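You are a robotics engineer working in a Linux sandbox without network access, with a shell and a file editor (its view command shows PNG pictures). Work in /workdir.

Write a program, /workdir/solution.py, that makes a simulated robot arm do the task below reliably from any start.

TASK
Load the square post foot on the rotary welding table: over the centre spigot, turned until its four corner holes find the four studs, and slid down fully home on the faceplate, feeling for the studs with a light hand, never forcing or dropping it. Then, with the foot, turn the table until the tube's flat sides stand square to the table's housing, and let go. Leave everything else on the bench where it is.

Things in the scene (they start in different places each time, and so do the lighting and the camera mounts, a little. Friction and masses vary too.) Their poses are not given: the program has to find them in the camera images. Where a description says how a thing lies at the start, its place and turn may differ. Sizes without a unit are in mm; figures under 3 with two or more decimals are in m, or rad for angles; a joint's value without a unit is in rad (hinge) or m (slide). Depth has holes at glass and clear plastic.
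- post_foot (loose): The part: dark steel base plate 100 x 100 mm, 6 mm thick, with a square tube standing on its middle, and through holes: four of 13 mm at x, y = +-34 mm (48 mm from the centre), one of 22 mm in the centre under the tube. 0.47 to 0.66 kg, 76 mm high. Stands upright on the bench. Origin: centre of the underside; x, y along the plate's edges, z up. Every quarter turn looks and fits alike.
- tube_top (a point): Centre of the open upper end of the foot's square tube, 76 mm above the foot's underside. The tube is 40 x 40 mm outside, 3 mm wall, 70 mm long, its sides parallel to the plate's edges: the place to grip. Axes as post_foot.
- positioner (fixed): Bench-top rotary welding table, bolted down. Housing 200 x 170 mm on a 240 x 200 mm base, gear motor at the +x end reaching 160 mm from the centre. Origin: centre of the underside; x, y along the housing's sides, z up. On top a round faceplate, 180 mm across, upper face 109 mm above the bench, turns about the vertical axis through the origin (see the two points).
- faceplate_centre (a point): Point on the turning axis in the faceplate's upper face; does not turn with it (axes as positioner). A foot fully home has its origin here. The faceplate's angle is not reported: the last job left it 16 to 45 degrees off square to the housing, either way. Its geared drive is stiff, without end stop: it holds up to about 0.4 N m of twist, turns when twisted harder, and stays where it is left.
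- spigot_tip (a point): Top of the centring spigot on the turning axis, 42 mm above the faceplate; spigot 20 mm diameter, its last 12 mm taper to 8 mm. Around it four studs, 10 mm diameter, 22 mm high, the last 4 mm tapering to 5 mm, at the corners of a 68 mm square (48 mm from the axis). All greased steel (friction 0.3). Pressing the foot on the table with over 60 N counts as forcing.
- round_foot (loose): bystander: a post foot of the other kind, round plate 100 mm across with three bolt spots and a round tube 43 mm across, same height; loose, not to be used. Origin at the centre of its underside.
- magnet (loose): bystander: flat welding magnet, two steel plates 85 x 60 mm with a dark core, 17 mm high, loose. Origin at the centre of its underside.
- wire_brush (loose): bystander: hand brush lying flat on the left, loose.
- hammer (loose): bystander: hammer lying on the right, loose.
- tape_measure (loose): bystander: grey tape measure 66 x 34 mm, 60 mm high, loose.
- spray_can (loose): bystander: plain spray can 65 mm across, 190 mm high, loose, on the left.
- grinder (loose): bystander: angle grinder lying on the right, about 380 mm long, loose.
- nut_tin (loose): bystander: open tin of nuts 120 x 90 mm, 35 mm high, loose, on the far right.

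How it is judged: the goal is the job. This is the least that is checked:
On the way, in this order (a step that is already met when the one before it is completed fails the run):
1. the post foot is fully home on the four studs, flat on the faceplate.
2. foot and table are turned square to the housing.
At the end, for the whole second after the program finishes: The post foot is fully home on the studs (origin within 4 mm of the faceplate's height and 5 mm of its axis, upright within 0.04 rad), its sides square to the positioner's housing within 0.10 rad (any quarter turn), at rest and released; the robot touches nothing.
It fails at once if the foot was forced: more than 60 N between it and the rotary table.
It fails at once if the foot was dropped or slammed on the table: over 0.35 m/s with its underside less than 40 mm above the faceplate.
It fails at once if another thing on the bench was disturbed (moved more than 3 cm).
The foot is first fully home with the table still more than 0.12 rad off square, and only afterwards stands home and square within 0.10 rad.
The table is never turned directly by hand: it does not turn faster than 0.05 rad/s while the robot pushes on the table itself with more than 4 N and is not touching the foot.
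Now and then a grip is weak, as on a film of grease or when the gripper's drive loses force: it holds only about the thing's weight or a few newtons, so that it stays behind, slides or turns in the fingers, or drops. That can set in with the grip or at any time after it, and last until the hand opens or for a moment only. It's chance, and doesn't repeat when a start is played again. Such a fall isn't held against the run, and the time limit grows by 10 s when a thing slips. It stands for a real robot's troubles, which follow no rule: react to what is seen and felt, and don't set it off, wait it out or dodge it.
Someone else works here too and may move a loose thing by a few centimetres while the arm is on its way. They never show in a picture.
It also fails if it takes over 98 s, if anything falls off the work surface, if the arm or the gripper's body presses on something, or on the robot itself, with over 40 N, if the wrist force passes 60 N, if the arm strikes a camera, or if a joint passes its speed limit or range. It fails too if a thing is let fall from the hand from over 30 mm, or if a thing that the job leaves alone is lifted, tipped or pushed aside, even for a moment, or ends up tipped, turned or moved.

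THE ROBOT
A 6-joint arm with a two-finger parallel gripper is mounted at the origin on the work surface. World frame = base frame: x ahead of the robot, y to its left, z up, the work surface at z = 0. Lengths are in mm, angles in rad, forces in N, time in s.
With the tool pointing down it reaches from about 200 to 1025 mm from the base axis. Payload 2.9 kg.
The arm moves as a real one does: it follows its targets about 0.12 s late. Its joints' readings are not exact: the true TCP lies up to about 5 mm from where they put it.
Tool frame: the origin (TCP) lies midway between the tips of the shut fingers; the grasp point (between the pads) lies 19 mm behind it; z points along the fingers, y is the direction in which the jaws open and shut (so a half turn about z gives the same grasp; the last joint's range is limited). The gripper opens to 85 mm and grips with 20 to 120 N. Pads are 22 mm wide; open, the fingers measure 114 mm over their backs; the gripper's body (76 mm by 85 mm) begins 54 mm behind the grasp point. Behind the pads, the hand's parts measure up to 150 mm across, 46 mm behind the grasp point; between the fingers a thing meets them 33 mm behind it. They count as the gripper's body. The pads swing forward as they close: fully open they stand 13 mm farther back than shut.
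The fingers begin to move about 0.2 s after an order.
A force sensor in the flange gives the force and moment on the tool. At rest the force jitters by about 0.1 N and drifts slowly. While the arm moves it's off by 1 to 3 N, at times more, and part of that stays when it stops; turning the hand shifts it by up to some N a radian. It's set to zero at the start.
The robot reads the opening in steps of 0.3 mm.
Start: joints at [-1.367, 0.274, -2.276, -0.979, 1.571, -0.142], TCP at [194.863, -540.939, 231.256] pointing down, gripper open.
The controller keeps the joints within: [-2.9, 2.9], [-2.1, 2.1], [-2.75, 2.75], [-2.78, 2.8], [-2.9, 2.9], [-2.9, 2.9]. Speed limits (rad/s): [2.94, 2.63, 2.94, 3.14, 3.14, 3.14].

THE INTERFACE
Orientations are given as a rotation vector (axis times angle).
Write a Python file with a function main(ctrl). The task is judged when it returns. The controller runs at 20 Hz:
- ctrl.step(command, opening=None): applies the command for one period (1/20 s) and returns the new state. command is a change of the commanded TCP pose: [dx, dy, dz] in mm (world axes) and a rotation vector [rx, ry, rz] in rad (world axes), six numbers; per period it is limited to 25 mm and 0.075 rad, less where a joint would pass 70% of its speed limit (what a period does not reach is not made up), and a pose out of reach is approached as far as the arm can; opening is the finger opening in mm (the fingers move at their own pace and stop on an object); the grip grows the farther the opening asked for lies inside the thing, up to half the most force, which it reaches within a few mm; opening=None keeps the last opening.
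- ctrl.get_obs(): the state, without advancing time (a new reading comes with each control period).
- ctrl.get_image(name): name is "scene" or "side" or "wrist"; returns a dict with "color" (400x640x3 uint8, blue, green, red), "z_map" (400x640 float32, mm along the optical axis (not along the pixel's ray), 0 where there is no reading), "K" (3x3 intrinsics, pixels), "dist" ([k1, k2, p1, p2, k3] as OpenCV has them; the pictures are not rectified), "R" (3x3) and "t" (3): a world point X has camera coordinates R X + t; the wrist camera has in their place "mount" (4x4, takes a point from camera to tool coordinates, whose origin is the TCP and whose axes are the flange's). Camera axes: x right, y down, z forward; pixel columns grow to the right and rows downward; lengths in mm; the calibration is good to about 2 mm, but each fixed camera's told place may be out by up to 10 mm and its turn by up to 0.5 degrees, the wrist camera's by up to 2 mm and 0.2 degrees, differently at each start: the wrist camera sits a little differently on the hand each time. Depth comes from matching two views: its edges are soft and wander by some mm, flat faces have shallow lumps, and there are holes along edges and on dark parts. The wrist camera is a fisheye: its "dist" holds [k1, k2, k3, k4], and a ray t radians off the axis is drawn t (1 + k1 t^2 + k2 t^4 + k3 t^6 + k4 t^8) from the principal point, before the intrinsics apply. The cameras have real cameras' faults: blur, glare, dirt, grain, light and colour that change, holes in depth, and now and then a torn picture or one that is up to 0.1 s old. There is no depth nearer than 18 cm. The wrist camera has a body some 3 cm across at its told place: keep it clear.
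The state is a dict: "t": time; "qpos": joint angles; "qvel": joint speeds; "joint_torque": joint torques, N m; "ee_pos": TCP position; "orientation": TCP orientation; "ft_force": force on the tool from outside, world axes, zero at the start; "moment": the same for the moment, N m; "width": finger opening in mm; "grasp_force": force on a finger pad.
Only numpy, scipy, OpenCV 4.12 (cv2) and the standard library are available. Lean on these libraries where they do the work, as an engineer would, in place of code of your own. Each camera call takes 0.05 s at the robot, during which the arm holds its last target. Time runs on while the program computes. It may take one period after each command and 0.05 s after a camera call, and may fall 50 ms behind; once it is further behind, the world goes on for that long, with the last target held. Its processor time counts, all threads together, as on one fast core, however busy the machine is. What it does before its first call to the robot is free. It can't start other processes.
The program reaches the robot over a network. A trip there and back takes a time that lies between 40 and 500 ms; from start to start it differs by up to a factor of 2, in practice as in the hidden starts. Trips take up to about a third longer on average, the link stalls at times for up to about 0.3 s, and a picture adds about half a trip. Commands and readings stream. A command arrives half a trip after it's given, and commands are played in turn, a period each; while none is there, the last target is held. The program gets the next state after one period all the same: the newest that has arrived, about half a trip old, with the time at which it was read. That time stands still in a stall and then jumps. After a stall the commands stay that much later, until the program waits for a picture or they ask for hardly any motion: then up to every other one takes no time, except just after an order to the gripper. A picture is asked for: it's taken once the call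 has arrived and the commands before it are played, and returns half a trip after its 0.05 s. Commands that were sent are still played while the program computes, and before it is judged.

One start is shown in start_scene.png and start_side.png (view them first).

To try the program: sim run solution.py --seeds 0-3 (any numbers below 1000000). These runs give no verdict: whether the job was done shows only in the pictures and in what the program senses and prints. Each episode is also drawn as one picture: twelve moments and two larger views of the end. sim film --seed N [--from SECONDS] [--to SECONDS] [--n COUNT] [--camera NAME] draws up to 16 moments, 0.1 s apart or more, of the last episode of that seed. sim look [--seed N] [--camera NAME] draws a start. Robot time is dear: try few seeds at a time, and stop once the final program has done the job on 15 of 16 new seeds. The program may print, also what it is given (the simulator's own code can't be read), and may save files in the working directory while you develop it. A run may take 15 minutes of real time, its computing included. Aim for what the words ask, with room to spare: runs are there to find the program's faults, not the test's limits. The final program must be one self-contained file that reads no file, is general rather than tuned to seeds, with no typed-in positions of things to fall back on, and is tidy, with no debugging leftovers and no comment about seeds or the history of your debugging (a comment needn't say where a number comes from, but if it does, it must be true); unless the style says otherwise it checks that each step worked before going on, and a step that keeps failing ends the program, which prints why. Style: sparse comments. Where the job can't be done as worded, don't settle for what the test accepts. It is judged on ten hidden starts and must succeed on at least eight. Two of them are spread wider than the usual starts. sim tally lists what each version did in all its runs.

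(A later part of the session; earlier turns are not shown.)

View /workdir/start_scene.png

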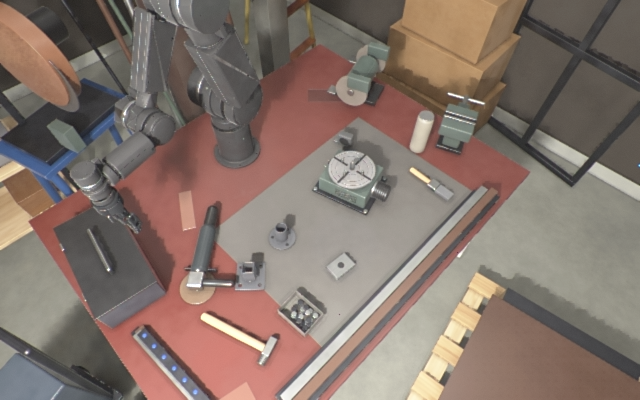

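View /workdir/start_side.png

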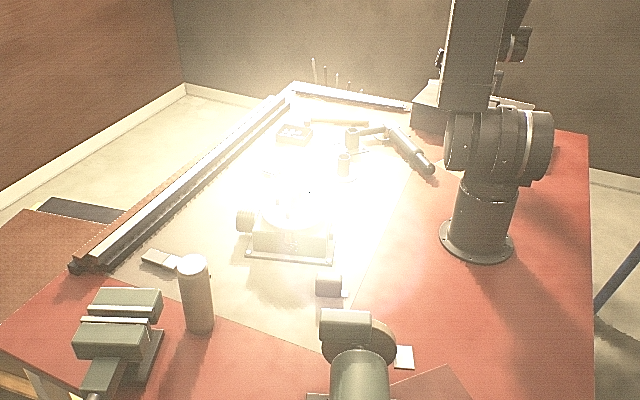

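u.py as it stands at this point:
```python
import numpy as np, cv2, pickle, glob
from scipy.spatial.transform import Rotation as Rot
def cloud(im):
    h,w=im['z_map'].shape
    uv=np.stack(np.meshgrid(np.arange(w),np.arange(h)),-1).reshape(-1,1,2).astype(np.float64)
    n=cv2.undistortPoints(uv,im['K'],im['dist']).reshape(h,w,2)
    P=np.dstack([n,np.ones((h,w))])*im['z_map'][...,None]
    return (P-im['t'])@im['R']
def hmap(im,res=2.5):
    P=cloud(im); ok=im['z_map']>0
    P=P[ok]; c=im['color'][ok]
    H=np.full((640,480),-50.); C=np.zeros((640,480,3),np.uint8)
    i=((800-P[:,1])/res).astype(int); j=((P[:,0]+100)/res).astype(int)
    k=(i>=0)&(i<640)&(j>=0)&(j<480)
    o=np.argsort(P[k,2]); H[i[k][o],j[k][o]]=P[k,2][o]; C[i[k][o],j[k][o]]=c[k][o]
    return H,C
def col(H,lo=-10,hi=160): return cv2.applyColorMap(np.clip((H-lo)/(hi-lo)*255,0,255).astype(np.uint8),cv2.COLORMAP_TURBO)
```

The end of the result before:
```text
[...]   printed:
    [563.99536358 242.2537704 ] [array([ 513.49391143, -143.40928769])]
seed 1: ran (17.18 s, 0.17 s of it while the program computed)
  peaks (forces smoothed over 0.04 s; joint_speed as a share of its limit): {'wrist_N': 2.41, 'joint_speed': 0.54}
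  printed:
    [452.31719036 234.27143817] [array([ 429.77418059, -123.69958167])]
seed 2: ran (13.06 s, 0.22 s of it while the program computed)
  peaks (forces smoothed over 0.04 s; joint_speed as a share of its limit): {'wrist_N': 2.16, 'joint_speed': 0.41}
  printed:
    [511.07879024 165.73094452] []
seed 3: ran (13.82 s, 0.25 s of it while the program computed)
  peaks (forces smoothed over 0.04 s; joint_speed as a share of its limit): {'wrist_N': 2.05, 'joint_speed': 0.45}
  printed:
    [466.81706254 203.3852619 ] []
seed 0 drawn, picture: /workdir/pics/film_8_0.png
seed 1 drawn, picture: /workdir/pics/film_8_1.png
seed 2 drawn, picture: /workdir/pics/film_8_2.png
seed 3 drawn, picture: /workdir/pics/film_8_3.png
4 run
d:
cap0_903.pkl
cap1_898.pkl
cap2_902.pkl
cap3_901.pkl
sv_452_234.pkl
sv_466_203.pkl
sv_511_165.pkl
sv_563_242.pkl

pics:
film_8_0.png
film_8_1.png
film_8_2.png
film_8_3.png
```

```bash
cd /workdir; python3 -c "
from u import *
r=[]
for f in ['d/sv_452_234.pkl','d/sv_563_242.pkl']:
    d=pickle.load(open(f,'rb'))
    r.append(np.hstack([p['color'] for p in d['pics'][:3]]))
    r.append(np.hstack([col(p['z_map'],150,450) for p in d['pics'][:3]]))
cv2.imwrite('a.png',np.vstack(r))
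r=[]
for f in sorted(glob.glob('d/sv*')):
    d=pickle.load(open(f,'rb')); p=d['pics'][-6:]
    r.append(np.hstack([p[0]['color'],p[1]['color'],col(p[1]['z_map'],150,400)]))
cv2.imwrite('b.png',np.vstack(r))
"
```

View /workdir/a.png

View /workdir/b.png

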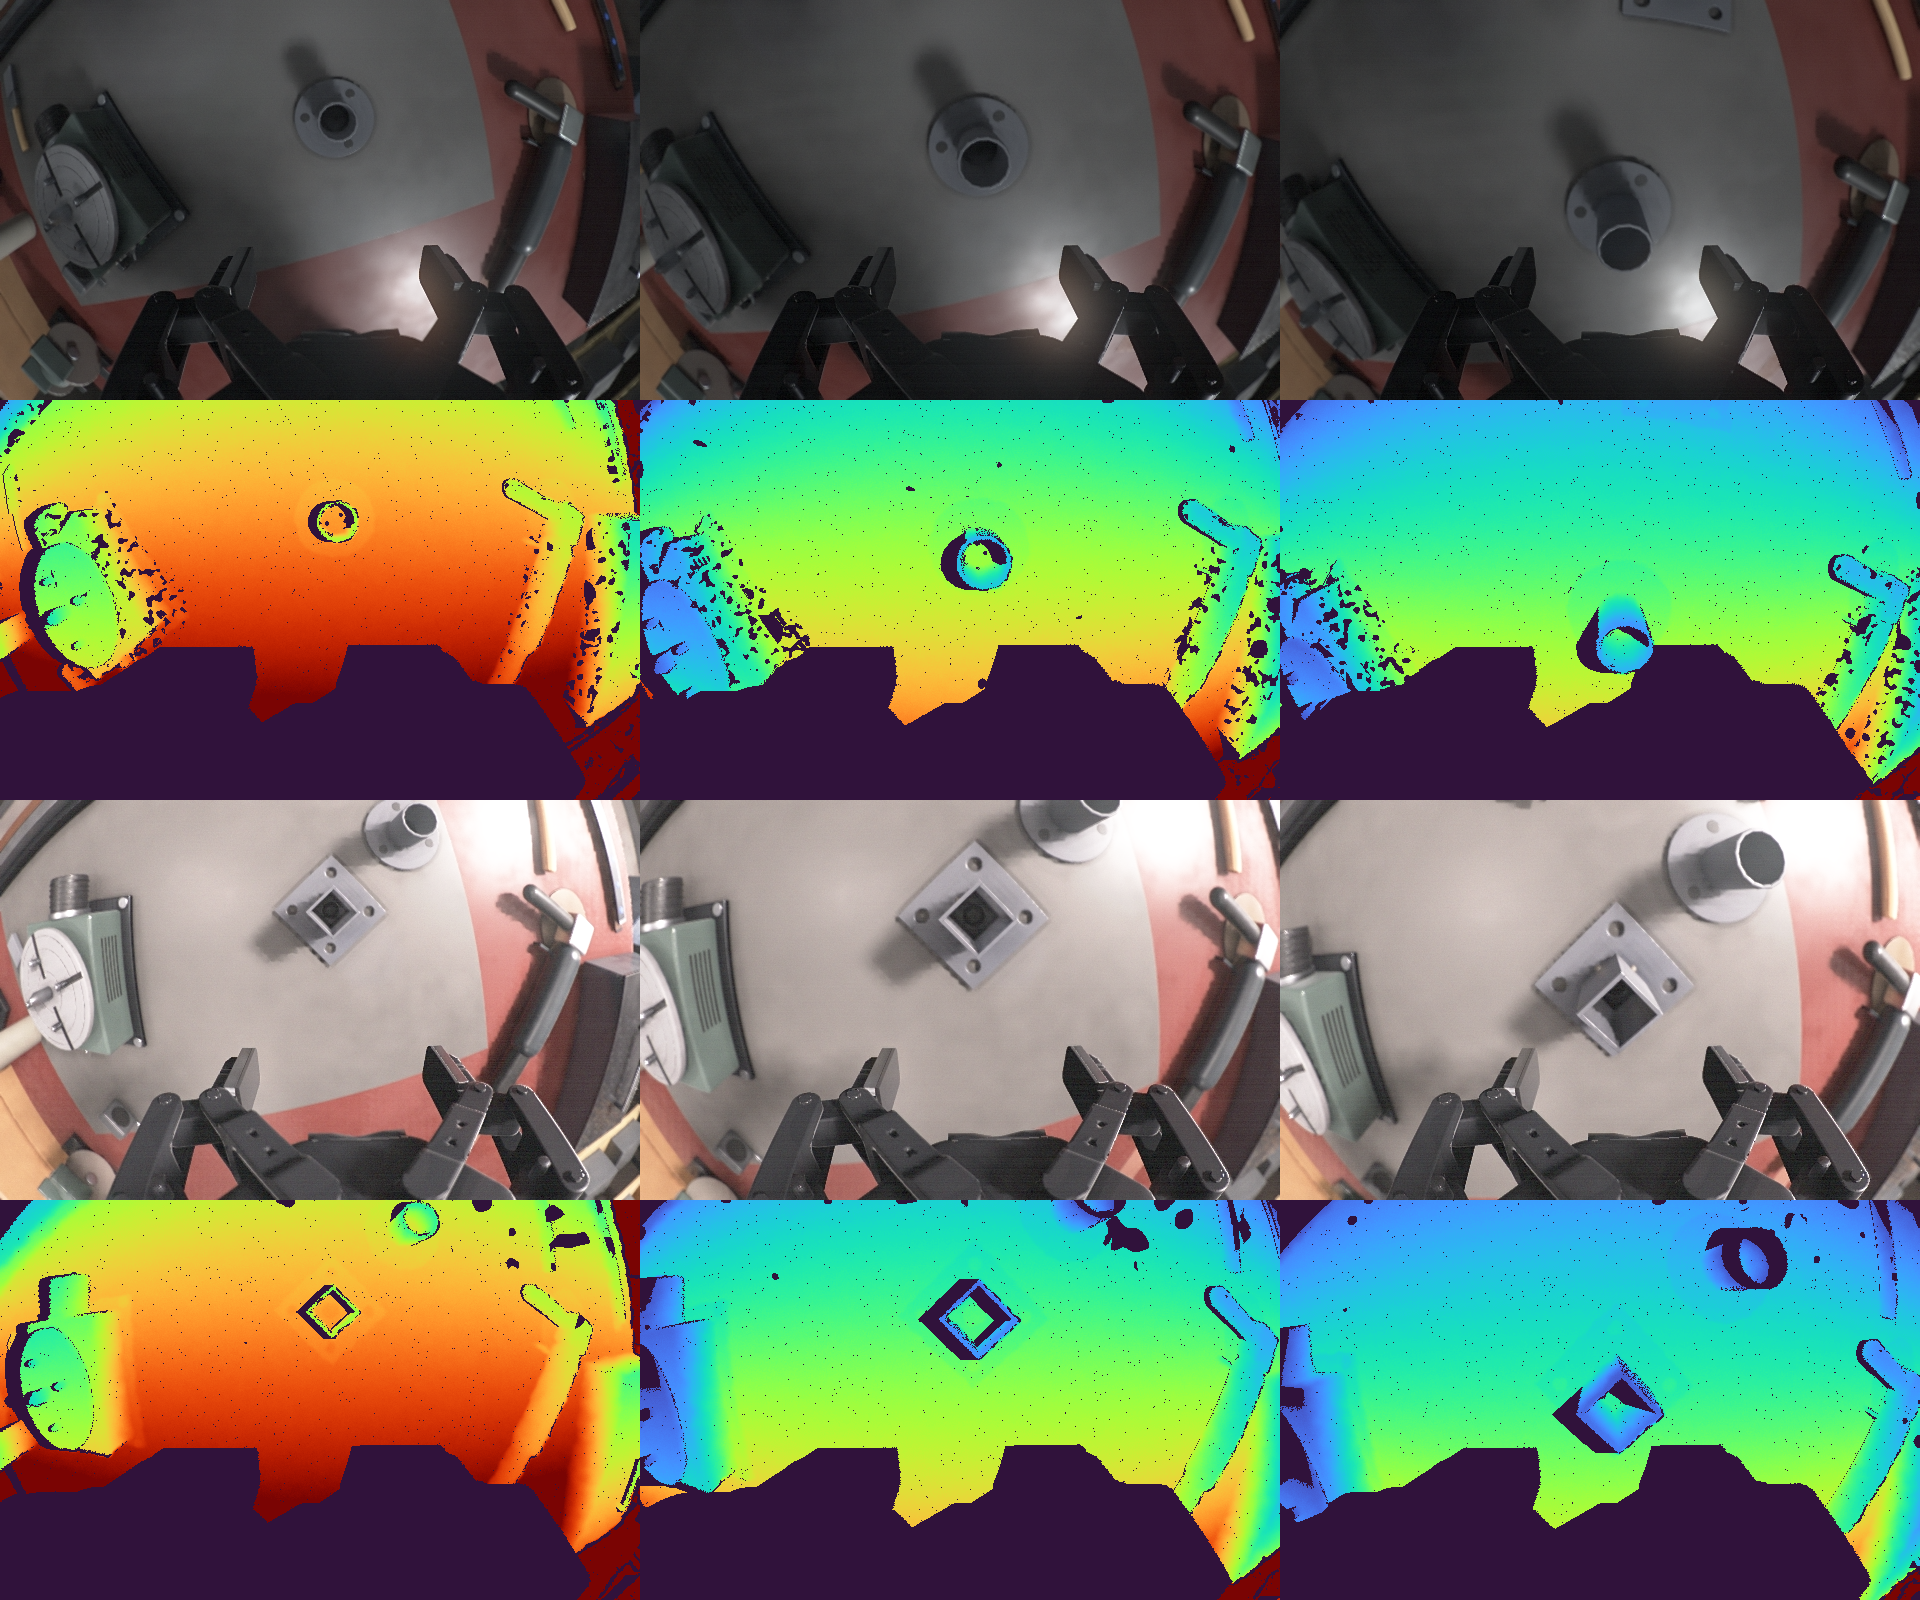

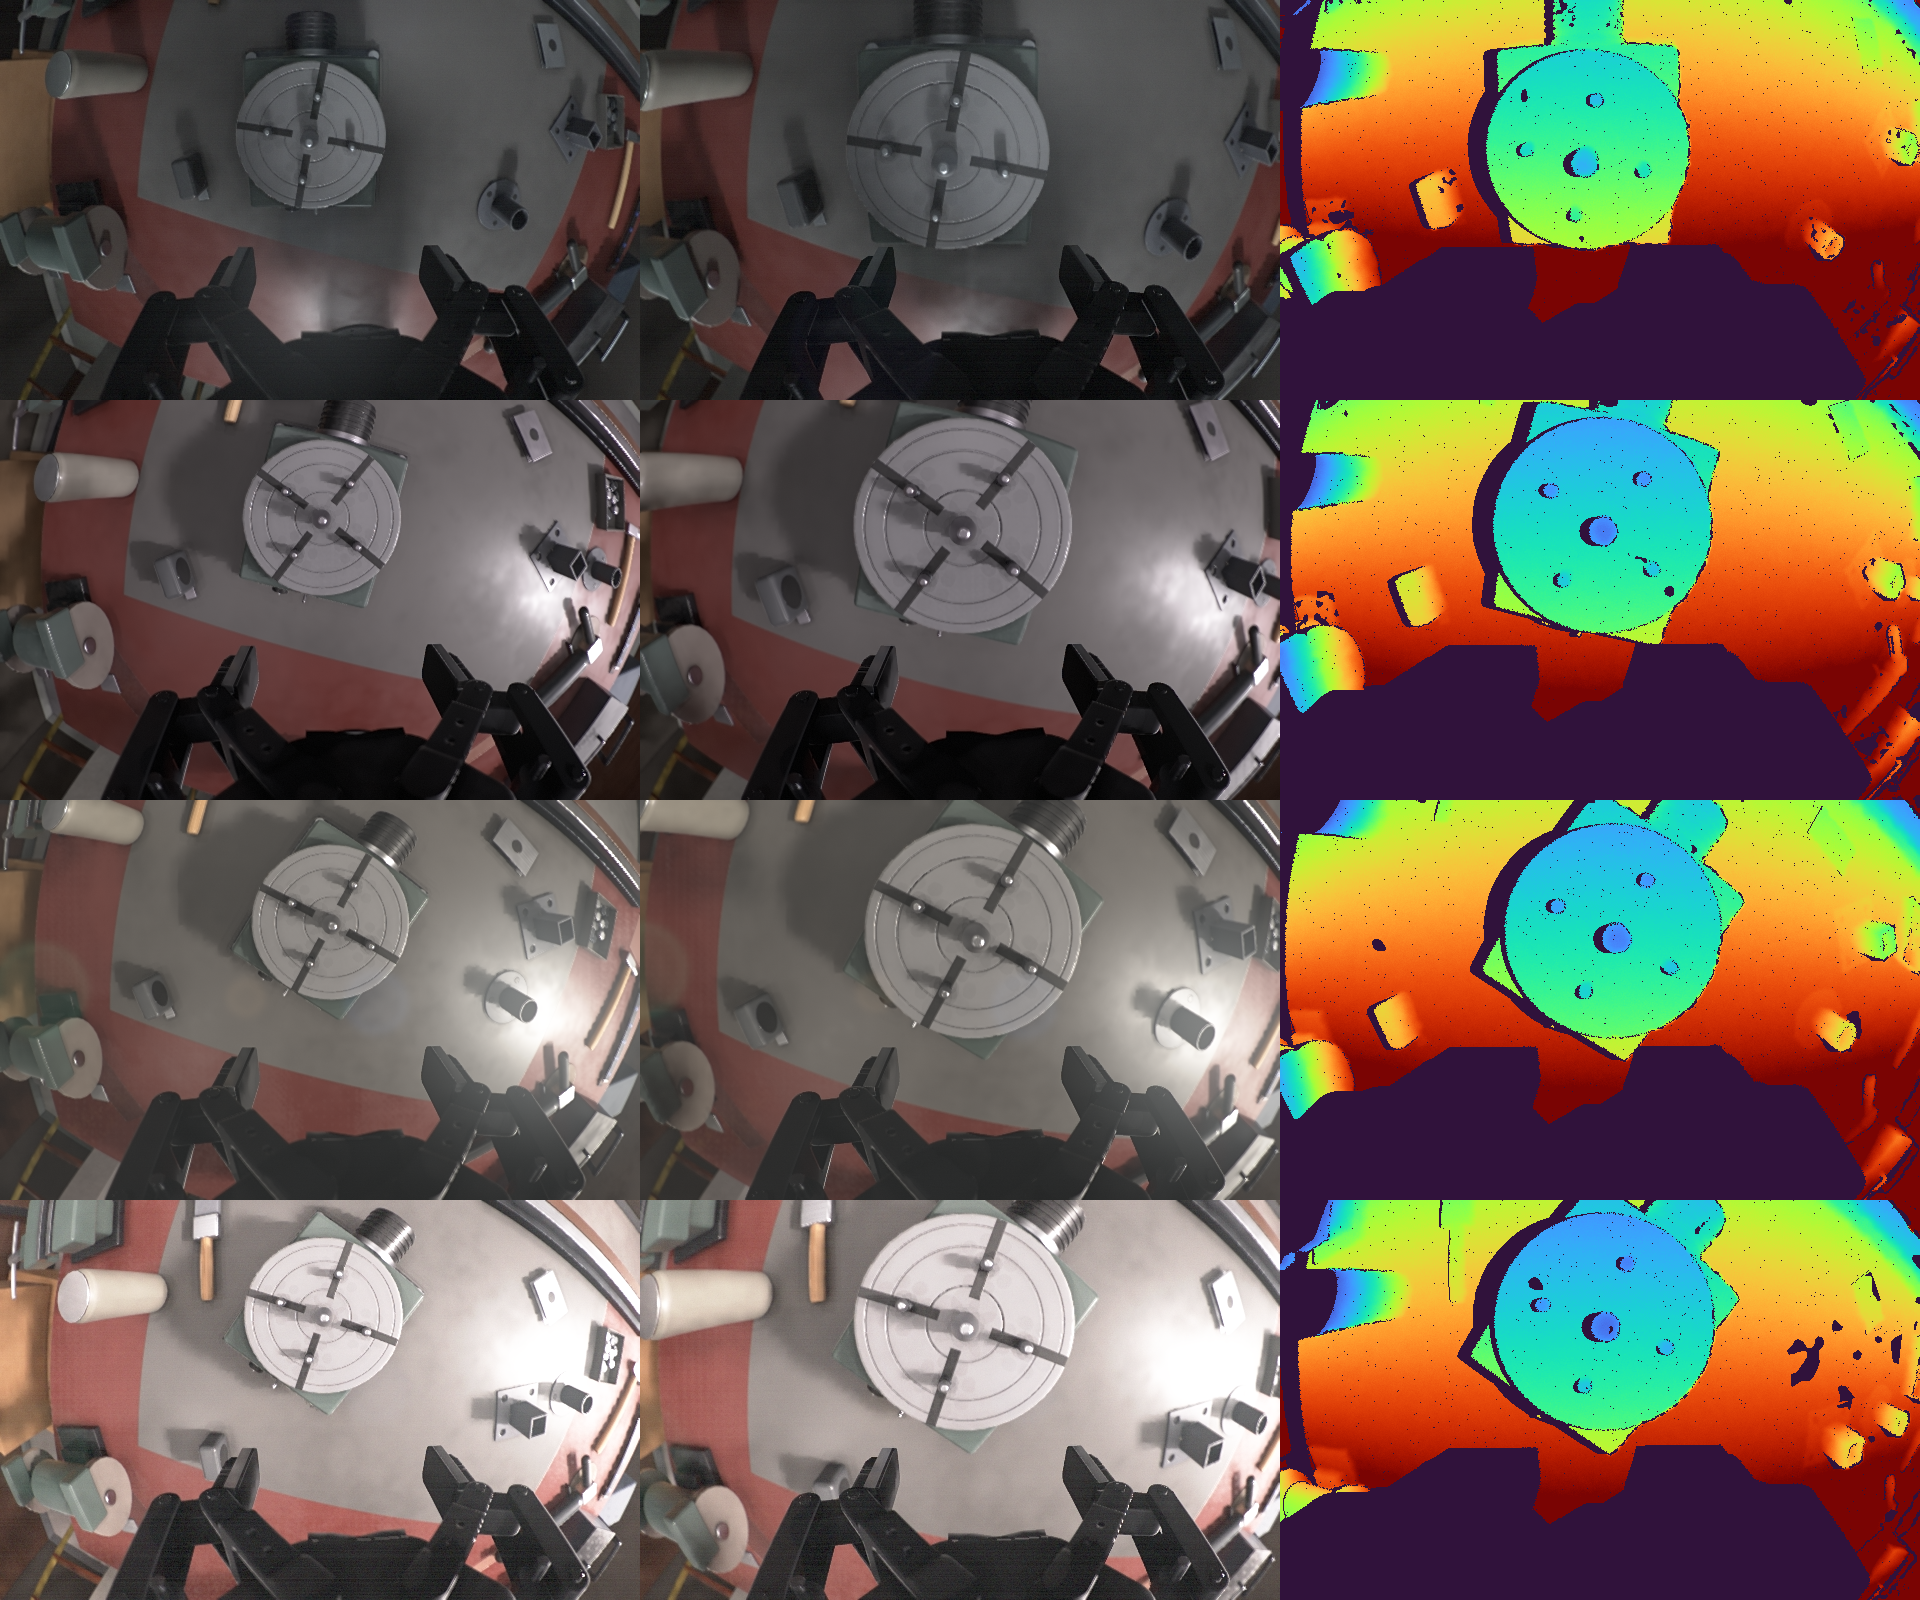

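```bash
cd /workdir; cat >> u.py <<'E'
def wpose(im):
    o=im['obs']; T=np.eye(4); T[:3,:3]=Rot.from_rotvec(o['orientation']).as_matrix(); T[:3,3]=o['ee_pos']; return T@im['mount']
def wcloud(im):
    h,w=im['z_map'].shape
    uv=np.stack(np.meshgrid(np.arange(w),np.arange(h)),-1).reshape(-1,1,2).astype(np.float64)
    n=cv2.fisheye.undistortPoints(uv,im['K'],im['dist']).reshape(h,w,2)
    P=np.dstack([n,np.ones((h,w))])*im['z_map'][...,None]; T=wpose(im)
    return P@T[:3,:3].T+T[:3,3]
def wproj(im,X):
    T=wpose(im); c=(X.reshape(-1,3)-T[:3,3])@T[:3,:3]
    return cv2.fisheye.distortPoints((c[:,:2]/c[:,2:]).reshape(-1,1,2),im['K'],im['dist']).reshape(X.shape[:-1]+(2,))
def ortho(im,img,c,z,half,res,it=cv2.INTER_LINEAR):
    a=np.arange(-half,half,res); X=np.dstack([*np.meshgrid(c[0]+a,c[1]-a),np.full((len(a),len(a)),z)])
    return cv2.remap(img,wproj(im,X).astype(np.float32),None,it)
E
python3 -c "
from u import *
np.set_printoptions(precision=2,suppress=True,linewidth=150)
r=[]
for f in sorted(glob.glob('d/sv*')):
    d=pickle.load(open(f,'rb')); row=[]
    for k,p in enumerate(d['pics'][-6:]):
        P=wcloud(p); ok=p['z_map']>0; Q=P[ok]; rr=np.linalg.norm(Q[:,:2]-d['pos'],axis=1)
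        sp=Q[(rr<50)&(Q[:,2]>138)]; c=sp[:,:2].mean(0) if len(sp) else d['pos']
        rr=np.linalg.norm(Q[:,:2]-c,axis=1)
        F=Q[(rr<85)&(abs(Q[:,2]-109)<7)]; co=np.linalg.lstsq(np.c_[F[:,:2]-c,np.ones(len(F))],F[:,2],rcond=None)[0]
        B=Q[(rr<300)&(abs(Q[:,2])<7)]; cb=np.linalg.lstsq(np.c_[B[:,:2]-c,np.ones(len(B))],B[:,2],rcond=None)[0]
        Hs=Q[(rr<125)&(rr>97)&(Q[:,2]>60)&(Q[:,2]<100)]
        print(k,c,co*[1000,1000,1],np.std(F[:,2]),cb*[1000,1000,1],np.median(Hs[:,2]))
        if k==1:
            row+=[ortho(p,p['color'],c,co[2],130,.55),ortho(p,col(P[...,2]*ok,100,125),c,co[2],130,.55),ortho(p,col(P[...,2]*ok,0,125),c,85,130,.55)]
    r.append(np.hstack(row))
cv2.imwrite('a.png',np.vstack(r))
d=pickle.load(open('d/sv_563_242.pkl','rb'))
for p,o in d['log'][20:95:2]: print(round(o['t'],3),p,o['ee_pos'],o['ft_force'],o['moment'])
r=[]
for f in ['d/sv_452_234.pkl','d/sv_563_242.pkl']:
    d=pickle.load(open(f,'rb'));row=[]
    for p in d['pics'][:3]:
        P=wcloud(p); ok=p['z_map']>0
        row+=[ortho(p,col(P[...,2]*ok,-4,12),d['c'][0],6,90,.6),ortho(p,col(P[...,2]*ok,50,85),d['c'][0],76,45,.3)]
    r.append(np.hstack(row))
cv2.imwrite('b.png',np.vstack(r))
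"
```

View /workdir/a.png

View /workdir/b.png

```text
0 [445.28 239.95] [  0.33  -0.61 111.71] 0.880255082183968 [ 1.57 -0.57  3.36] 86.81454914273041
1 [444.45 239.92] [  0.39  -0.93 111.42] 0.7687502482785618 [ 1.77 -0.87  3.11] 86.59157424460824
2 [445.04 239.99] [  0.21  -1.38 111.  ] 0.7817487945327437 [ 0.85 -1.03  2.72] 86.15579470414576
3 [446.78 240.87] [ -1.36  -1.18 110.92] 0.8141224347520654 [ 0.07 -1.14  2.62] 84.84193334803098
4 [443.18 238.19] [  1.95  -2.81 110.63] 0.8218695709506868 [ 2.85 -3.81  2.21] 86.00504563229035
5 [443.87 238.55] [  4.72  -2.26 112.09] 0.9109700530246355 [ 4.   -2.73  3.71] 87.50628955836865
0 [463.88 211.45] [ -0.37  -0.3  111.85] 0.862153369795269 [ 0.85 -0.06  3.41] 87.0751728145654
1 [463.25 211.55] [ -0.43  -0.38 111.19] 0.7686719726932273 [-0.   -0.26  2.82] 86.62598721050765
2 [464.07 211.57] [ -0.43  -0.21 110.97] 0.7622386717177018 [-0.2  -0.33  2.56] 86.43635578953536
3 [466.18 212.31] [ -0.46  -0.67 111.  ] 0.7678326838283324 [-0.66 -0.37  2.61] 85.50152707674008
4 [462.74 211.89] [  2.05  -4.05 111.58] 0.8002414704822044 [ 2.87 -3.33  3.15] 87.12644135641173
5 [463.78 211.68] [  0.28  -3.17 111.37] 0.8950770097950753 [ 1.42 -3.36  2.89] 86.6172488094316
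0 [506.3  163.08] [  1.74  -3.46 110.03] 0.9218733735757535 [ 2.16 -3.3   1.44] 85.20478740764128
1 [505.28 163.47] [  1.55  -3.38 109.86] 0.8081886180615391 [ 1.63 -3.21  1.26] 85.17007616965236
2 [506.04 163.39] [  1.25  -3.68 109.64] 0.819956264025934 [ 1.54 -3.24  1.05] 84.9361527871913
3 [507.57 164.09] [ -0.69  -4.04 108.99] 0.8581000057294748 [-0.08 -3.41  0.39] 83.93515333666863
4 [506.58 163.46] [  3.55  -1.72 109.49] 0.8185292278360431 [ 3.82 -1.78  0.88] 84.86590131180236
5 [506.98 163.31] [  3.31  -1.51 109.53] 0.9356900078813801 [ 3.69 -2.14  0.92] 84.70880130576825
0 [564.   249.61] [  0.34   1.65 112.97] 0.844230320399236 [0.52 1.21 4.92] 88.20772858575381
1 [563.14 249.59] [  1.     1.74 112.63] 0.7476313959257274 [1.12 1.24 4.65] 88.08833569919591
2 [563.48 249.67] [ -0.3    1.18 111.69] 0.7573326396645463 [-0.35  1.03  3.68] 87.09828766073858
3 [565.07 250.61] [ -2.97   0.05 110.49] 0.7888207239991649 [-2.38  0.45  2.48] 85.34121345180316
4 [563.67 249.79] [  1.65  -2.85 112.84] 0.7581025654148816 [ 1.7  -2.96  4.82] 88.44289012756363
5 [563.93 250.31] [ -1.12  -2.52 111.62] 0.8769017275456462 [-1.56 -1.93  3.67] 87.00980404533584
1.7 [ 197.78 -535.84  300.1 ] [ 194.86 -540.91  300.68] [ 0.06  0.27 -0.58] [0.01 0.   0.01]
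1.8 [ 203.03 -527.51  298.88] [ 194.84 -540.85  300.6 ] [ 0.25  0.41 -0.65] [0.03 0.01 0.  ]
1.9 [ 210.78 -515.21  297.07] [ 195.01 -540.78  300.61] [ 0.17  0.13 -0.89] [-0.02  0.02 -0.01]
2.008 [ 220.86 -499.21  294.73] [ 198.18 -536.64  300.18] [-0.78 -1.04 -0.19] [-0.05  0.07 -0.  ]
2.1 [ 233.07 -479.82  291.89] [ 203.77 -527.01  298.5 ] [-1.36 -0.62  0.28] [-0.04  0.06 -0.01]
2.2 [ 247.16 -457.45  288.61] [ 212.4  -512.38  296.29] [-2.67 -0.25 -0.17] [-0.    0.08  0.01]
2.283 [ 262.85 -432.55  284.96] [ 221.4  -498.21  294.58] [0.05 1.52 0.31] [0.01 0.03 0.01]
2.408 [ 279.81 -405.63  281.02] [ 237.26 -473.42  291.33] [-0.65 -0.44 -0.6 ] [-0.02  0.07 -0.01]
2.5 [ 297.7  -377.23  276.86] [ 250.49 -452.43  288.3 ] [-2.14 -0.35 -0.9 ] [-0.01  0.05  0.01]
2.608 [ 316.16 -347.93  272.56] [ 267.67 -424.92  284.28] [-1.91 -0.91 -0.59] [-0.01  0.07 -0.  ]
2.7 [ 334.8  -318.33  268.23] [ 283.31 -399.9   280.68] [-2.2   0.89 -1.83] [-0.03  0.08  0.02]
2.808 [ 353.26 -289.03  263.94] [ 302.7  -368.91  276.25] [-2.07 -0.42 -1.05] [-0.03  0.09  0.  ]
2.883 [ 371.15 -260.63  259.77] [ 316.46 -346.9   273.11] [-2.12 -1.69  0.16] [-0.01  0.07 -0.  ]
3.0 [ 388.12 -233.71  255.83] [ 338.02 -312.43  268.17] [-3.75 -2.77  0.38] [-0.02  0.09  0.02]
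3.108 [ 403.8  -208.81  252.18] [ 357.75 -280.92  264.09] [-1.64  1.24 -1.05] [0.   0.1  0.02]
3.208 [ 417.89 -186.44  248.9 ] [ 375.55 -253.14  262.81] [-3.99 -1.56 -0.26] [0.   0.12 0.01]
3.3 [ 430.11 -167.06  246.06] [ 391.02 -229.01  261.07] [-3.62 -1.16 -1.05] [0.01 0.15 0.04]
3.408 [ 440.19 -151.05  243.72] [ 407.59 -202.56  257.27] [-5.23 -1.05  0.13] [0.02 0.14 0.03]
3.508 [ 447.93 -138.76  241.92] [ 420.26 -180.29  252.89] [-2.83 -0.08 -1.48] [0.01 0.13 0.03]
3.608 [ 453.19 -130.42  240.69] [ 429.85 -160.53  248.06] [-4.36 -0.52 -2.71] [-0.04  0.14  0.02]
3.683 [ 455.84 -126.21  240.08] [ 435.69 -148.13  244.97] [-4.24 -0.75 -0.32] [-0.01  0.15  0.03]
3.808 [ 456.17 -125.68  240.  ] [ 445.09 -133.67  242.86] [-4.14 -1.29 -0.96] [-0.03  0.16  0.02]
3.9 [ 456.17 -125.68  240.  ] [ 451.03 -128.04  242.24] [-4.23 -1.23 -1.02] [-0.    0.14  0.05]
4.0 [ 456.17 -125.68  240.  ] [ 454.64 -125.73  241.3 ] [-5.37 -0.17 -0.16] [0.   0.15 0.04]
4.1 [ 456.17 -125.68  240.  ] [ 455.38 -125.67  240.58] [-4.86 -0.8  -0.24] [-0.01  0.17  0.02]
4.483 [ 456.17 -125.68  237.55] [ 456.11 -126.02  240.56] [-4.79 -0.69 -0.63] [-0.03  0.17  0.04]
4.575 [ 456.17 -125.68  219.39] [ 456.14 -126.03  240.47] [-4.75 -0.86 -0.62] [-0.02  0.17  0.05]
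4.683 [ 456.17 -125.68  190.  ] [ 457.49 -126.66  240.8 ] [-5.8  -1.51 -0.1 ] [-0.02  0.21  0.03]
4.775 [ 456.17 -125.68  160.61] [ 462.54 -129.05  239.48] [-4.81 -2.18  1.92] [-0.04  0.13  0.03]
4.883 [ 456.17 -125.68  142.45] [ 464.93 -130.18  222.15] [-3.58 -1.83  2.24] [-0.03  0.15  0.02]
4.975 [ 456.17 -125.68  140.  ] [ 464.18 -129.84  195.14] [-4.06 -2.05  0.21] [-0.03  0.16  0.03]
5.083 [ 456.17 -125.68  140.  ] [ 460.04 -127.89  159.15] [-4.48 -0.8  -2.83] [-0.01  0.16  0.04]
5.183 [ 456.17 -125.68  140.  ] [ 456.54 -126.24  138.26] [-5.31 -2.62 -2.41] [-0.04  0.19  0.04]
5.275 [ 456.17 -125.68  140.  ] [ 457.12 -126.49  135.96] [-4.15 -1.39  0.35] [-0.01  0.12  0.04]
5.658 [ 457.58 -126.11  139.27] [ 456.94 -126.41  141.2 ] [-4.18 -1.17 -0.78] [-0.06  0.16  0.03]
5.758 [ 467.99 -129.33  133.82] [ 456.77 -126.33  141.12] [-4.14 -1.35 -0.74] [-0.05  0.14  0.04]
5.817 [ 484.83 -134.54  125.  ] [ 456.73 -126.31  141.11] [-4.03 -1.07 -0.64] [-0.06  0.15  0.04]
5.95 [ 501.68 -139.75  116.18] [ 458.49 -126.74  140.49] [-4.76 -0.82  0.17] [-0.02  0.23  0.03]
```

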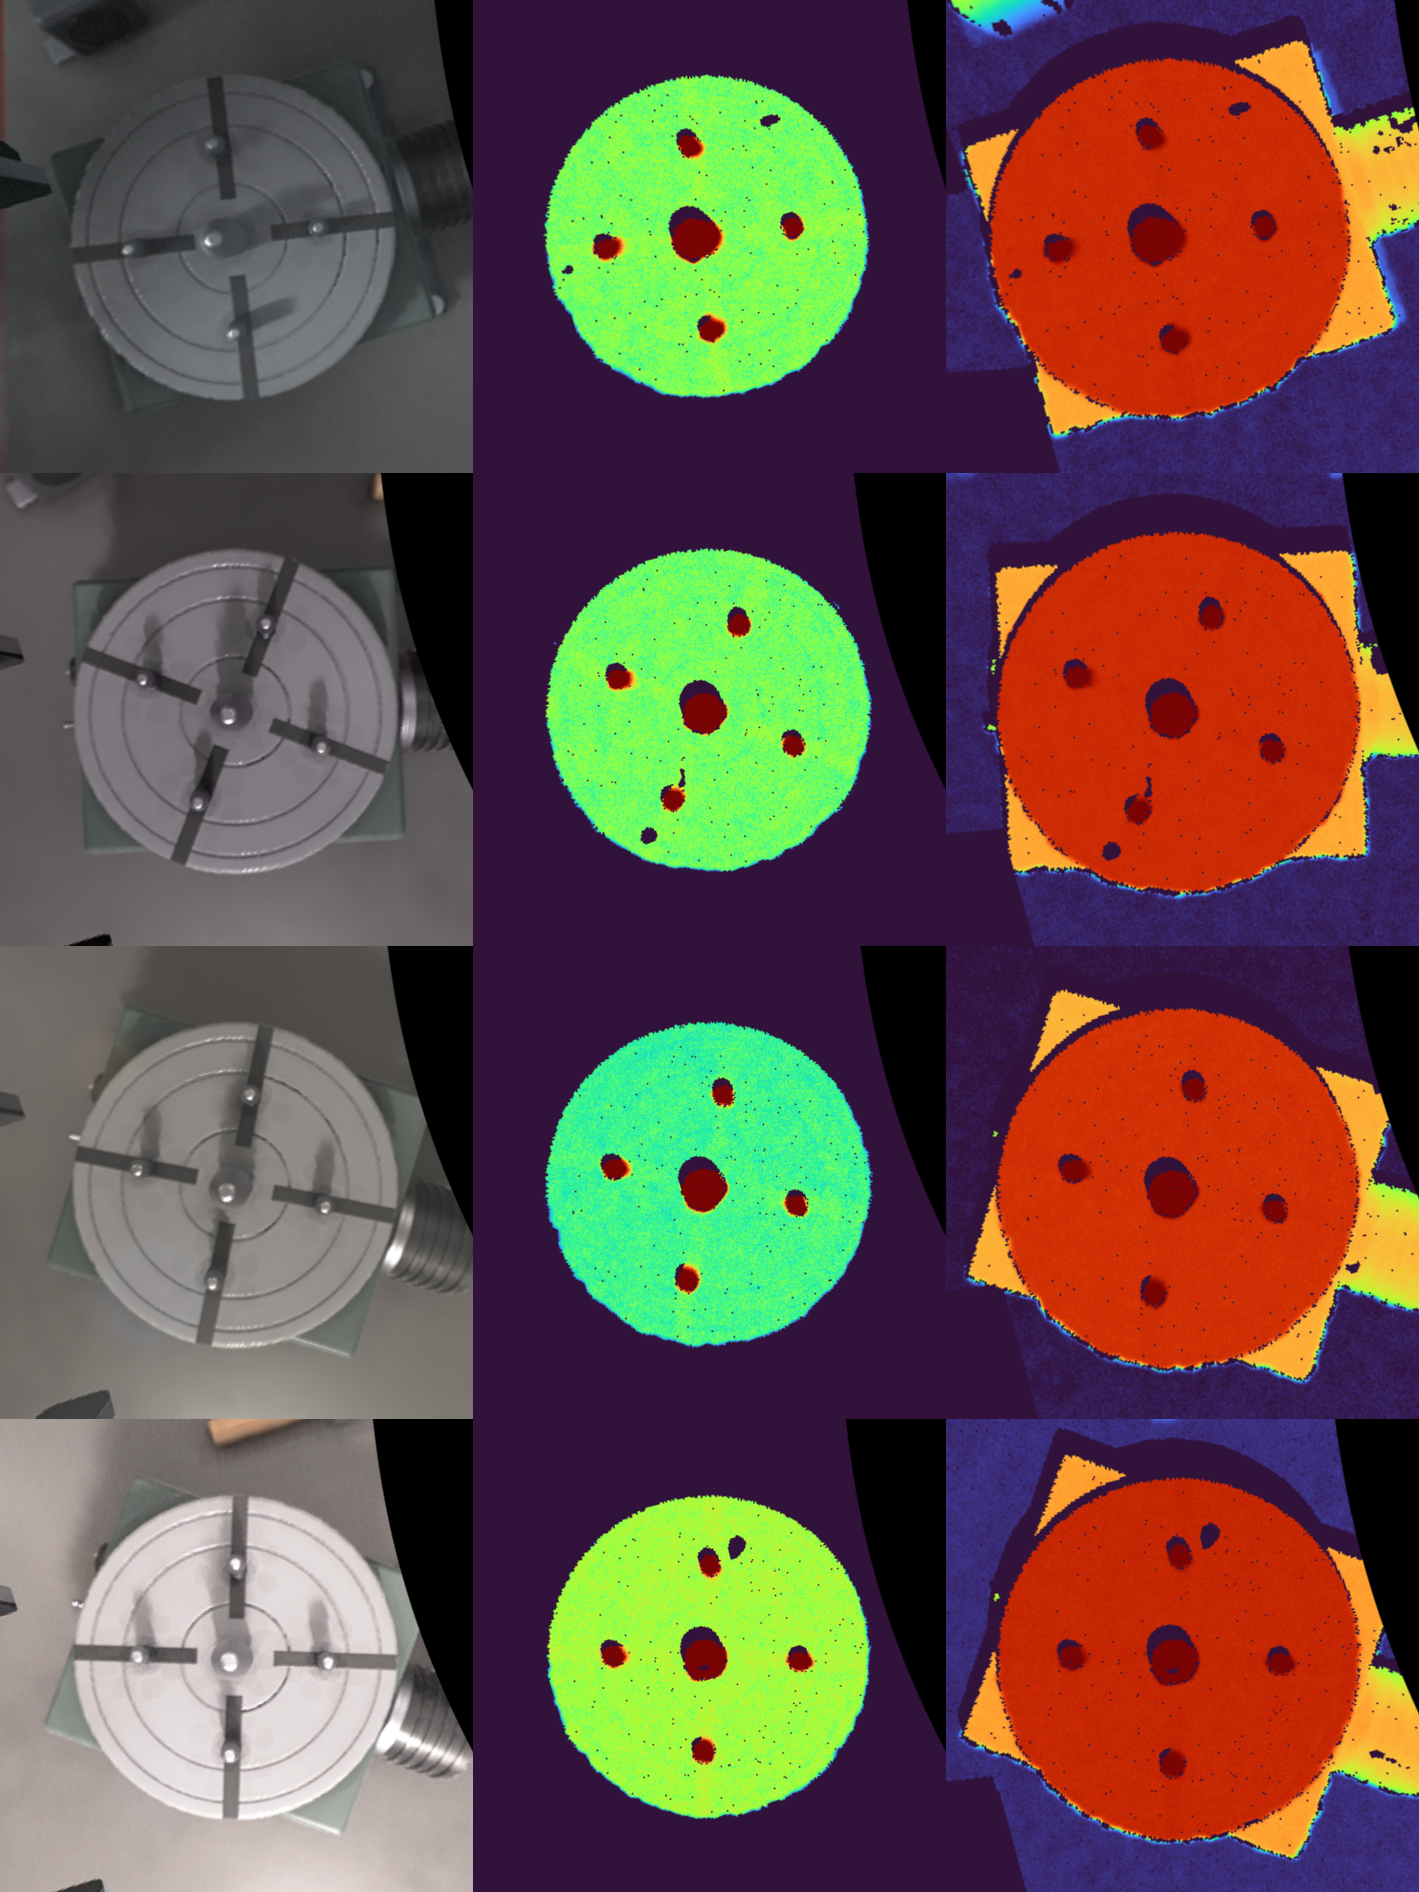

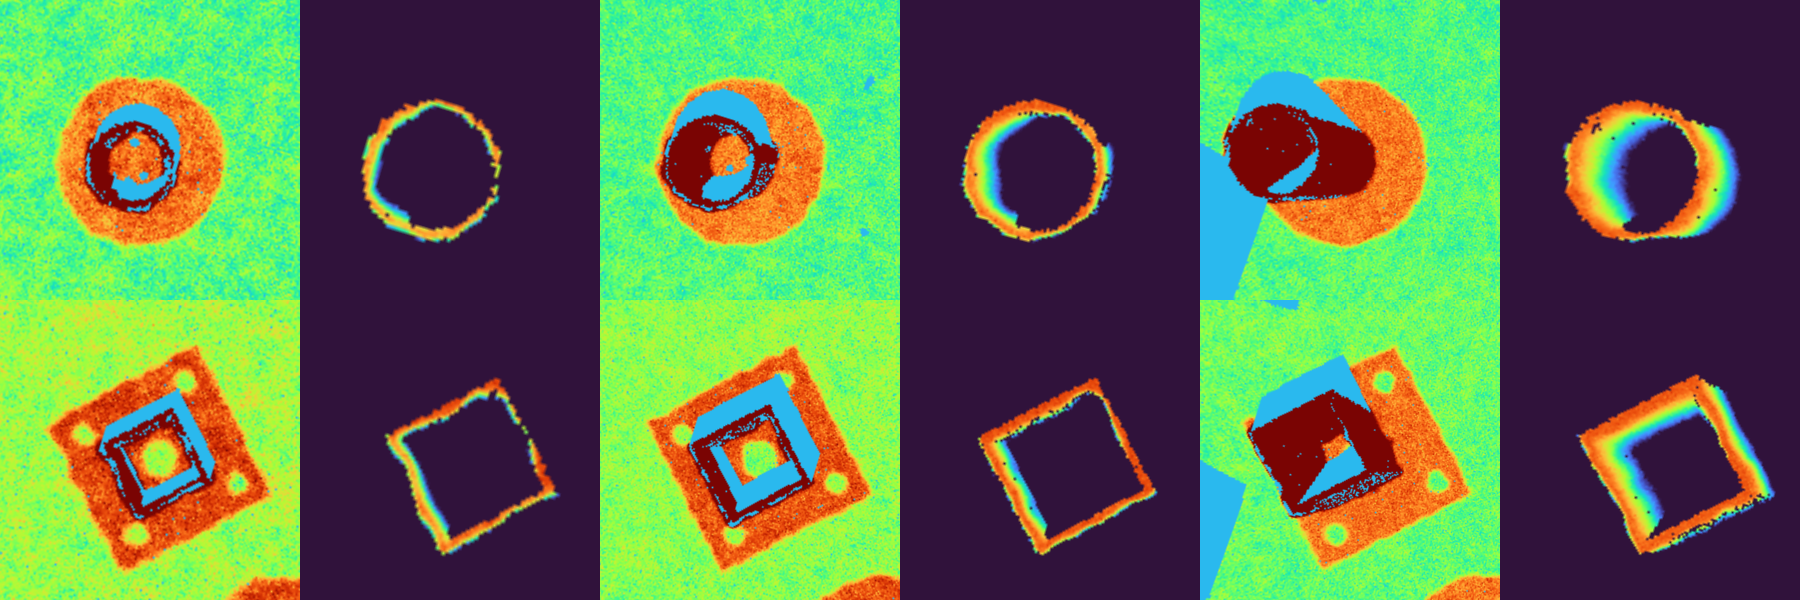

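```bash
cd /workdir; cat > part1.py <<'E'
"""Load the square post foot on the rotary welding table and turn it square to the housing."""
import cv2
import numpy as np
from scipy import ndimage, optimize
from scipy.spatial.transform import Rotation
from scipy.special import expit

QUARTER = np.pi / 2

PLATE_HALF, PLATE_THICK = 50.0, 6.0
TUBE_HALF, TUBE_WALL, FOOT_HEIGHT = 20.0, 3.0, 76.0
HOLE_OFFSET, HOLE_RADIUS = 34.0, 6.5
FACE_RADIUS, FACE_HEIGHT = 90.0, 109.0
HOUSING_HALF = np.array([100.0, 85.0])
SPIGOT_HEIGHT, STUD_HEIGHT, STUD_RADIUS = 42.0, 22.0, 48.1


def fold(angle):
    """The angle less the nearest whole number of quarter turns."""
    return (angle + QUARTER / 2) % QUARTER - QUARTER / 2


def heading(angle):
    return np.array([np.cos(angle), np.sin(angle)])


def local(xy, centre, yaw):
    c, s = heading(yaw)
    return (xy - centre) @ np.array([[c, -s], [s, c]])


def norm(v):
    return np.linalg.norm(v, axis=-1)


def thin(points, count):
    return points[::max(1, len(points) // count)]


def fit_plane(points, bands):
    """Coefficients of z = a x + b y + c, refitted to ever narrower bands of points."""
    design = np.c_[points[:, :2], np.ones(len(points))]
    plane = np.array([0.0, 0.0, np.median(points[:, 2])])
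    for band in bands:
        near = abs(points[:, 2] - design @ plane) < band
        plane = np.linalg.lstsq(design[near], points[near, 2], rcond=None)[0]
    return plane


def clusters(points, cell):
    if len(points) == 0:
        return []
    index = ((points[:, :2] - points[:, :2].min(0)) / cell).astype(int)
    grid = np.zeros(index.max(0) + 1, bool)
    grid[tuple(index.T)] = True
    labels, count = ndimage.label(grid, np.ones((3, 3)))
    return [points[labels[tuple(index.T)] == k + 1] for k in range(count)]


class Cloud:
    """The points of one picture in the world frame, with their heights over the bench."""
    rays = {}

    def __init__(self, image, rotation, origin):
        depth = image["z_map"]
        seen = depth > 0
        points = (self.pixel_rays(image)[seen] * depth[seen, None]) @ rotation.T + origin
        reach = norm(points[:, :2])
        points = points[(reach > 200) & (reach < 1025) & (points[:, 0] > 0) & (points[:, 2] > -30)]
        low = thin(points[points[:, 2] < 30], 4000)
        if len(low) < 200:
            raise Retry("the picture does not show the bench")
        self.plane = fit_plane(low, (15, 8, 4, 3))
        points[:, 2] -= self.bench(points[:, :2])
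        self.points = points

    @classmethod
    def pixel_rays(cls, image):
        key = image["K"].tobytes()
        if key not in cls.rays:
            rows, cols = image["z_map"].shape
            pixels = np.dstack(np.meshgrid(np.arange(cols), np.arange(rows))).astype(np.float32)
            lens = cv2.fisheye if "mount" in image else cv2
            flat = lens.undistortPoints(pixels.reshape(-1, 1, 2), image["K"], image["dist"])
            cls.rays[key] = np.dstack([flat.reshape(rows, cols, 2), np.ones((rows, cols))])
        return cls.rays[key]

    def bench(self, xy):
        return xy @ self.plane[:2] + self.plane[2]

    def around(self, xy, radius):
        box = self.points[(abs(self.points[:, :2] - xy) < radius).all(1)]
        return box[norm(box[:, :2] - xy) < radius]


class Retry(Exception):
    """A step did not work; the message says why."""


def spot_table(cloud):
    """Rough place of the faceplate: a disc at its height with nothing as tall around it."""
    cell, corner, shape = 6.0, np.array([0.0, -1030.0]), (175, 345)

    def raster(points):
        grid = np.zeros(shape, np.float32)
        grid[tuple(((points[:, :2] - corner) / cell).astype(int).T)] = 1
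        return grid

    height = cloud.points[:, 2]
    radius = norm(np.dstack(np.mgrid[-27:28, -27:28])) * cell
    disc = (radius < FACE_RADIUS).astype(np.float32)
    ring = ((radius > FACE_RADIUS + 25) & (radius < 160)).astype(np.float32)
    score = (cv2.filter2D(raster(cloud.points[abs(height - FACE_HEIGHT) < 10]), -1, disc / disc.sum())
             - 2 * cv2.filter2D(raster(cloud.points[abs(height - FACE_HEIGHT - 15) < 30]), -1, ring / ring.sum()))
    if score.max() < 0.35:
        raise Retry("the rotary table is not to be seen")
    return corner + cell * (np.array(np.unravel_index(score.argmax(), shape)) + 0.5)


def spot_tubes(cloud):
    """Rough places of the narrow things about as tall as a foot."""
    points = cloud.points[(cloud.points[:, 2] > 38) & (cloud.points[:, 2] < 200)]
    return [np.median(blob[:, :2], 0) for blob in clusters(points, 8.0)
            if len(blob) > 15 and np.ptp(blob[:, :2], axis=0).max() < 95
            and 50 < np.percentile(blob[:, 2], 95) < 90]


def fit_axis(cloud, guess):
    """Centre and height over the bench of the faceplate, from its rim."""
    points = cloud.around(guess, 150)
    face = points[abs(points[:, 2] - FACE_HEIGHT) < 6]
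    if len(face) < 2000:
        raise Retry("the faceplate is not in view")
    height = np.median(face[:, 2])
    face = face[abs(face[:, 2] - height) < 3, :2]
    centre = cv2.minEnclosingCircle(max(clusters(face, 4.0), key=len).astype(np.float32))[0]
    offset = face - centre
    sector = ((np.arctan2(offset[:, 1], offset[:, 0]) + np.pi) / (2 * np.pi) * 120).astype(int)
    rim = face[np.ravel(ndimage.maximum_position(norm(offset), sector, np.unique(sector)))]
    fit = optimize.least_squares(lambda p: norm(rim - p[:2]) - p[2], [*centre, FACE_RADIUS],
                                 loss="cauchy", f_scale=0.7)
    if abs(fit.x[2] - FACE_RADIUS) > 3 or np.mean(abs(fit.fun) < 2) < 0.5:
        raise Retry("the faceplate's rim is unclear")
    return fit.x[:2], height


def fit_housing(cloud, centre):
    """Turn of the housing, from the corners of its top that show beside the faceplate."""
    points = cloud.around(centre, 135)
    points = points[norm(points[:, :2] - centre) > FACE_RADIUS + 4]
    top = thin(points[(points[:, 2] > 76) & (points[:, 2] < 92), :2], 1500)
    if len(top) < 200:
        raise Retry("the housing is not in view")

    def overhang(yaw):
        return np.clip((abs(local(top, centre, yaw)) - HOUSING_HALF).max(1) + 2, 0, 8).mean()

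    rough = min(np.arange(0, np.pi, 0.03), key=overhang)
    return optimize.minimize_scalar(overhang, bounds=(rough - 0.04, rough + 0.04)).x


def fit_studs(cloud, centre, height):
    """The turn at which a foot's holes meet the studs."""
    points = cloud.around(centre, STUD_RADIUS + 9)
    points = points[(norm(points[:, :2] - centre) > STUD_RADIUS - 9)
                    & (abs(points[:, 2] - height - 18) < 7)]
    studs = np.array([blob[:, :2].mean(0) for blob in clusters(points, 4.0) if len(blob) > 12])
    if len(studs) < 3:
        raise Retry("the studs are not in view")
    turns = np.exp(4j * np.arctan2(*(studs - centre).T[::-1])).mean()
    if abs(turns) < 0.95:
        raise Retry("the studs do not form a square")
    return fold(np.angle(turns) / 4 + QUARTER / 2)


def fit_foot(cloud, floor):
    """(x, y, underside's height, turn) of the square foot standing at or just over a floor, or None."""
    height = cloud.points[:, 2] - floor
    found = []
    for blob in clusters(cloud.points[(height > 55) & (height < 125)], 5.0):
        if len(blob) < 60 or not 30 < np.ptp(blob[:, :2], axis=0).max() < 70:
            continue
        base = np.percentile(blob[:, 2], 90) - FOOT_HEIGHT
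        if not -6 < base - floor < 45:
            continue
        centre = np.array(cv2.minAreaRect(blob[:, :2].astype(np.float32))[0])
        points = cloud.around(centre, 80)
        flat = thin(points[(points[:, 2] < base + PLATE_THICK + 5) & (norm(points[:, :2] - centre) > 34)], 2500)
        tube = thin(points[(points[:, 2] > base + 25) & (norm(points[:, :2] - centre) < 34), :2], 500)
        inner = flat[norm(flat[:, :2] - centre) < 46, 2]
        if len(inner) < 40:
            continue
        plate = np.median(inner)
        raised = np.clip((flat[:, 2] - plate) / PLATE_THICK + 1, 0, 1)

        def misfit(pose):
            on_plate = abs(local(flat[:, :2], pose[:2], pose[2]))
            model = expit(PLATE_HALF - on_plate.max(1)) * expit(norm(on_plate - HOLE_OFFSET) - HOLE_RADIUS)
            wall = abs(local(tube, pose[:2], pose[2])).max(1) - (TUBE_HALF - TUBE_WALL / 2)
            return np.r_[model - raised, 0.1 * wall]

        rough = min(np.arange(0, QUARTER, 0.1), key=lambda yaw: np.sum(misfit([*centre, yaw]) ** 2))
        pose = optimize.least_squares(misfit, [*centre, rough], x_scale=[1, 1, 0.02], loss="soft_l1",
                                      f_scale=0.3, max_nfev=15).x
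        # A round plate leaves the corners of the square bare.
        on_plate = abs(local(flat[:, :2], pose[:2], pose[2]))
        corners = (on_plate.max(1) < PLATE_HALF - 1.5) & (norm(on_plate) > 56)
        outside = on_plate.max(1) > PLATE_HALF + 2
        if corners.sum() < 10 or outside.sum() < 10:
            continue
        contrast = raised[corners].mean() - raised[outside].mean()
        if contrast > 0.45:
            found.append((contrast, np.array([*pose[:2], plate - PLATE_THICK, fold(pose[2])])))
    return max(found, key=lambda item: item[0])[1] if found else None
E
cat > t1.py <<'E'
from part1 import *
from u import *
import time
np.set_printoptions(precision=2,suppress=True,linewidth=150)
for f in sorted(glob.glob('d/sv*')):
    d=pickle.load(open(f,'rb')); im=d['scene']
    t=time.process_time(); c=Cloud(im,im['R'].T,-im['R'].T@im['t']); print(f,spot_table(c),spot_tubes(c),time.process_time()-t)
    for p in d['pics']:
        t=time.process_time(); T=wpose(p); c=Cloud(p,T[:3,:3],T[:3,3])
        s=f"{p['tag']} {fit_foot(c,0)}"
        if p['tag']=='pos':
            try:
                a,h=fit_axis(c,d['pos']); s+=f" {a} {h:.1f} {fit_housing(c,a):.3f} {fit_studs(c,a,h):.3f}"
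            except Retry as e: s+=str(e)
        print(s,round(time.process_time()-t,2))
E
python3 t1.py
```

```text
d/sv_452_234.pkl [447. 239.] [array([317.25, 403.89]), array([343.98, 358.87]), array([ 428.68, -124.74]), array([ 624.92, -243.07])] 0.6278289270000001
foot None 0.54
foot None 0.32
foot None 0.38
pos None [443.23 240.69] 108.4 0.307 -0.676 0.54
pos [ 624.48 -247.91   -0.76   -0.35] [442.51 240.1 ] 108.4 0.303 -0.670 0.67
pos [ 625.35 -247.94   -0.8    -0.36] [442.86 240.07] 108.4 0.304 -0.669 0.66
pos None [443.36 240.56] 108.4 0.303 -0.674 0.63
pos None [442.58 238.02] 108.4 0.311 -0.667 0.43
pos None [443.74 238.19] 108.4 0.311 -0.678 0.3
d/sv_466_203.pkl [459. 209.] [array([315.  , 398.11]), array([ 545.06, -227.06]), array([ 580.56, -378.73])] 0.5125727519999996
pos None [463.54 211.8 ] 108.5 0.047 0.420 0.45
pos None [462.52 211.03] 108.4 0.050 0.423 0.53
pos [ 548.54 -229.73   -0.91   -0.47] [463.31 211.38] 108.5 0.048 0.420 0.51
pos [ 549.66 -228.83   -0.8    -0.45] [463.61 211.77] 108.5 0.044 0.423 0.64
pos None [463.45 211.56] 108.5 0.047 0.424 0.45
pos None [464.24 211.52] 108.5 0.052 0.423 0.34
d/sv_511_165.pkl [507. 173.] [array([309.73, 411.84]), array([ 482.14, -168.46]), array([ 631.06, -184.46])] 0.3036904070000013
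pos [ 633.94 -204.14   -1.      0.67] [505.83 162.75] 108.7 2.844 0.588 0.6
pos None [504.47 162.75] 108.7 2.844 0.590 0.53
pos None [505.28 162.7 ] 108.7 2.840 0.590 0.58
pos [ 633.53 -204.14   -0.6     0.69] [505.08 163.17] 108.7 2.841 0.586 0.71
pos None [507.21 162.5 ] 108.7 2.846 0.587 0.44
pos None [507.41 162.57] 108.6 2.849 0.586 0.31
d/sv_563_242.pkl [555. 245.] [array([293.29, 353.87]), array([ 512.67, -144.19]), array([ 587.27, -258.66])] 0.30242208299999973
foot [ 519.46 -148.47   -0.58    0.48] 0.47
foot [ 518.8  -148.29   -0.41    0.48] 0.23
foot [ 519.69 -148.     -0.51    0.48] 0.22
pos [ 520.04 -144.54   -1.06    0.46] [563.67 249.85] 108.1 2.794 0.757 0.66
pos [ 518.69 -145.83   -0.57    0.49] [562.64 249.4 ] 108.0 2.797 0.755 0.62
pos None [562.94 249.41] 108.1 2.789 0.756 0.53
pos None [562.67 249.61] 108.1 2.791 0.753 0.56
pos None [564.32 249.22] 108.0 2.798 0.752 0.45
pos None [564.47 249.56] 108.0 2.792 0.763 0.33
```

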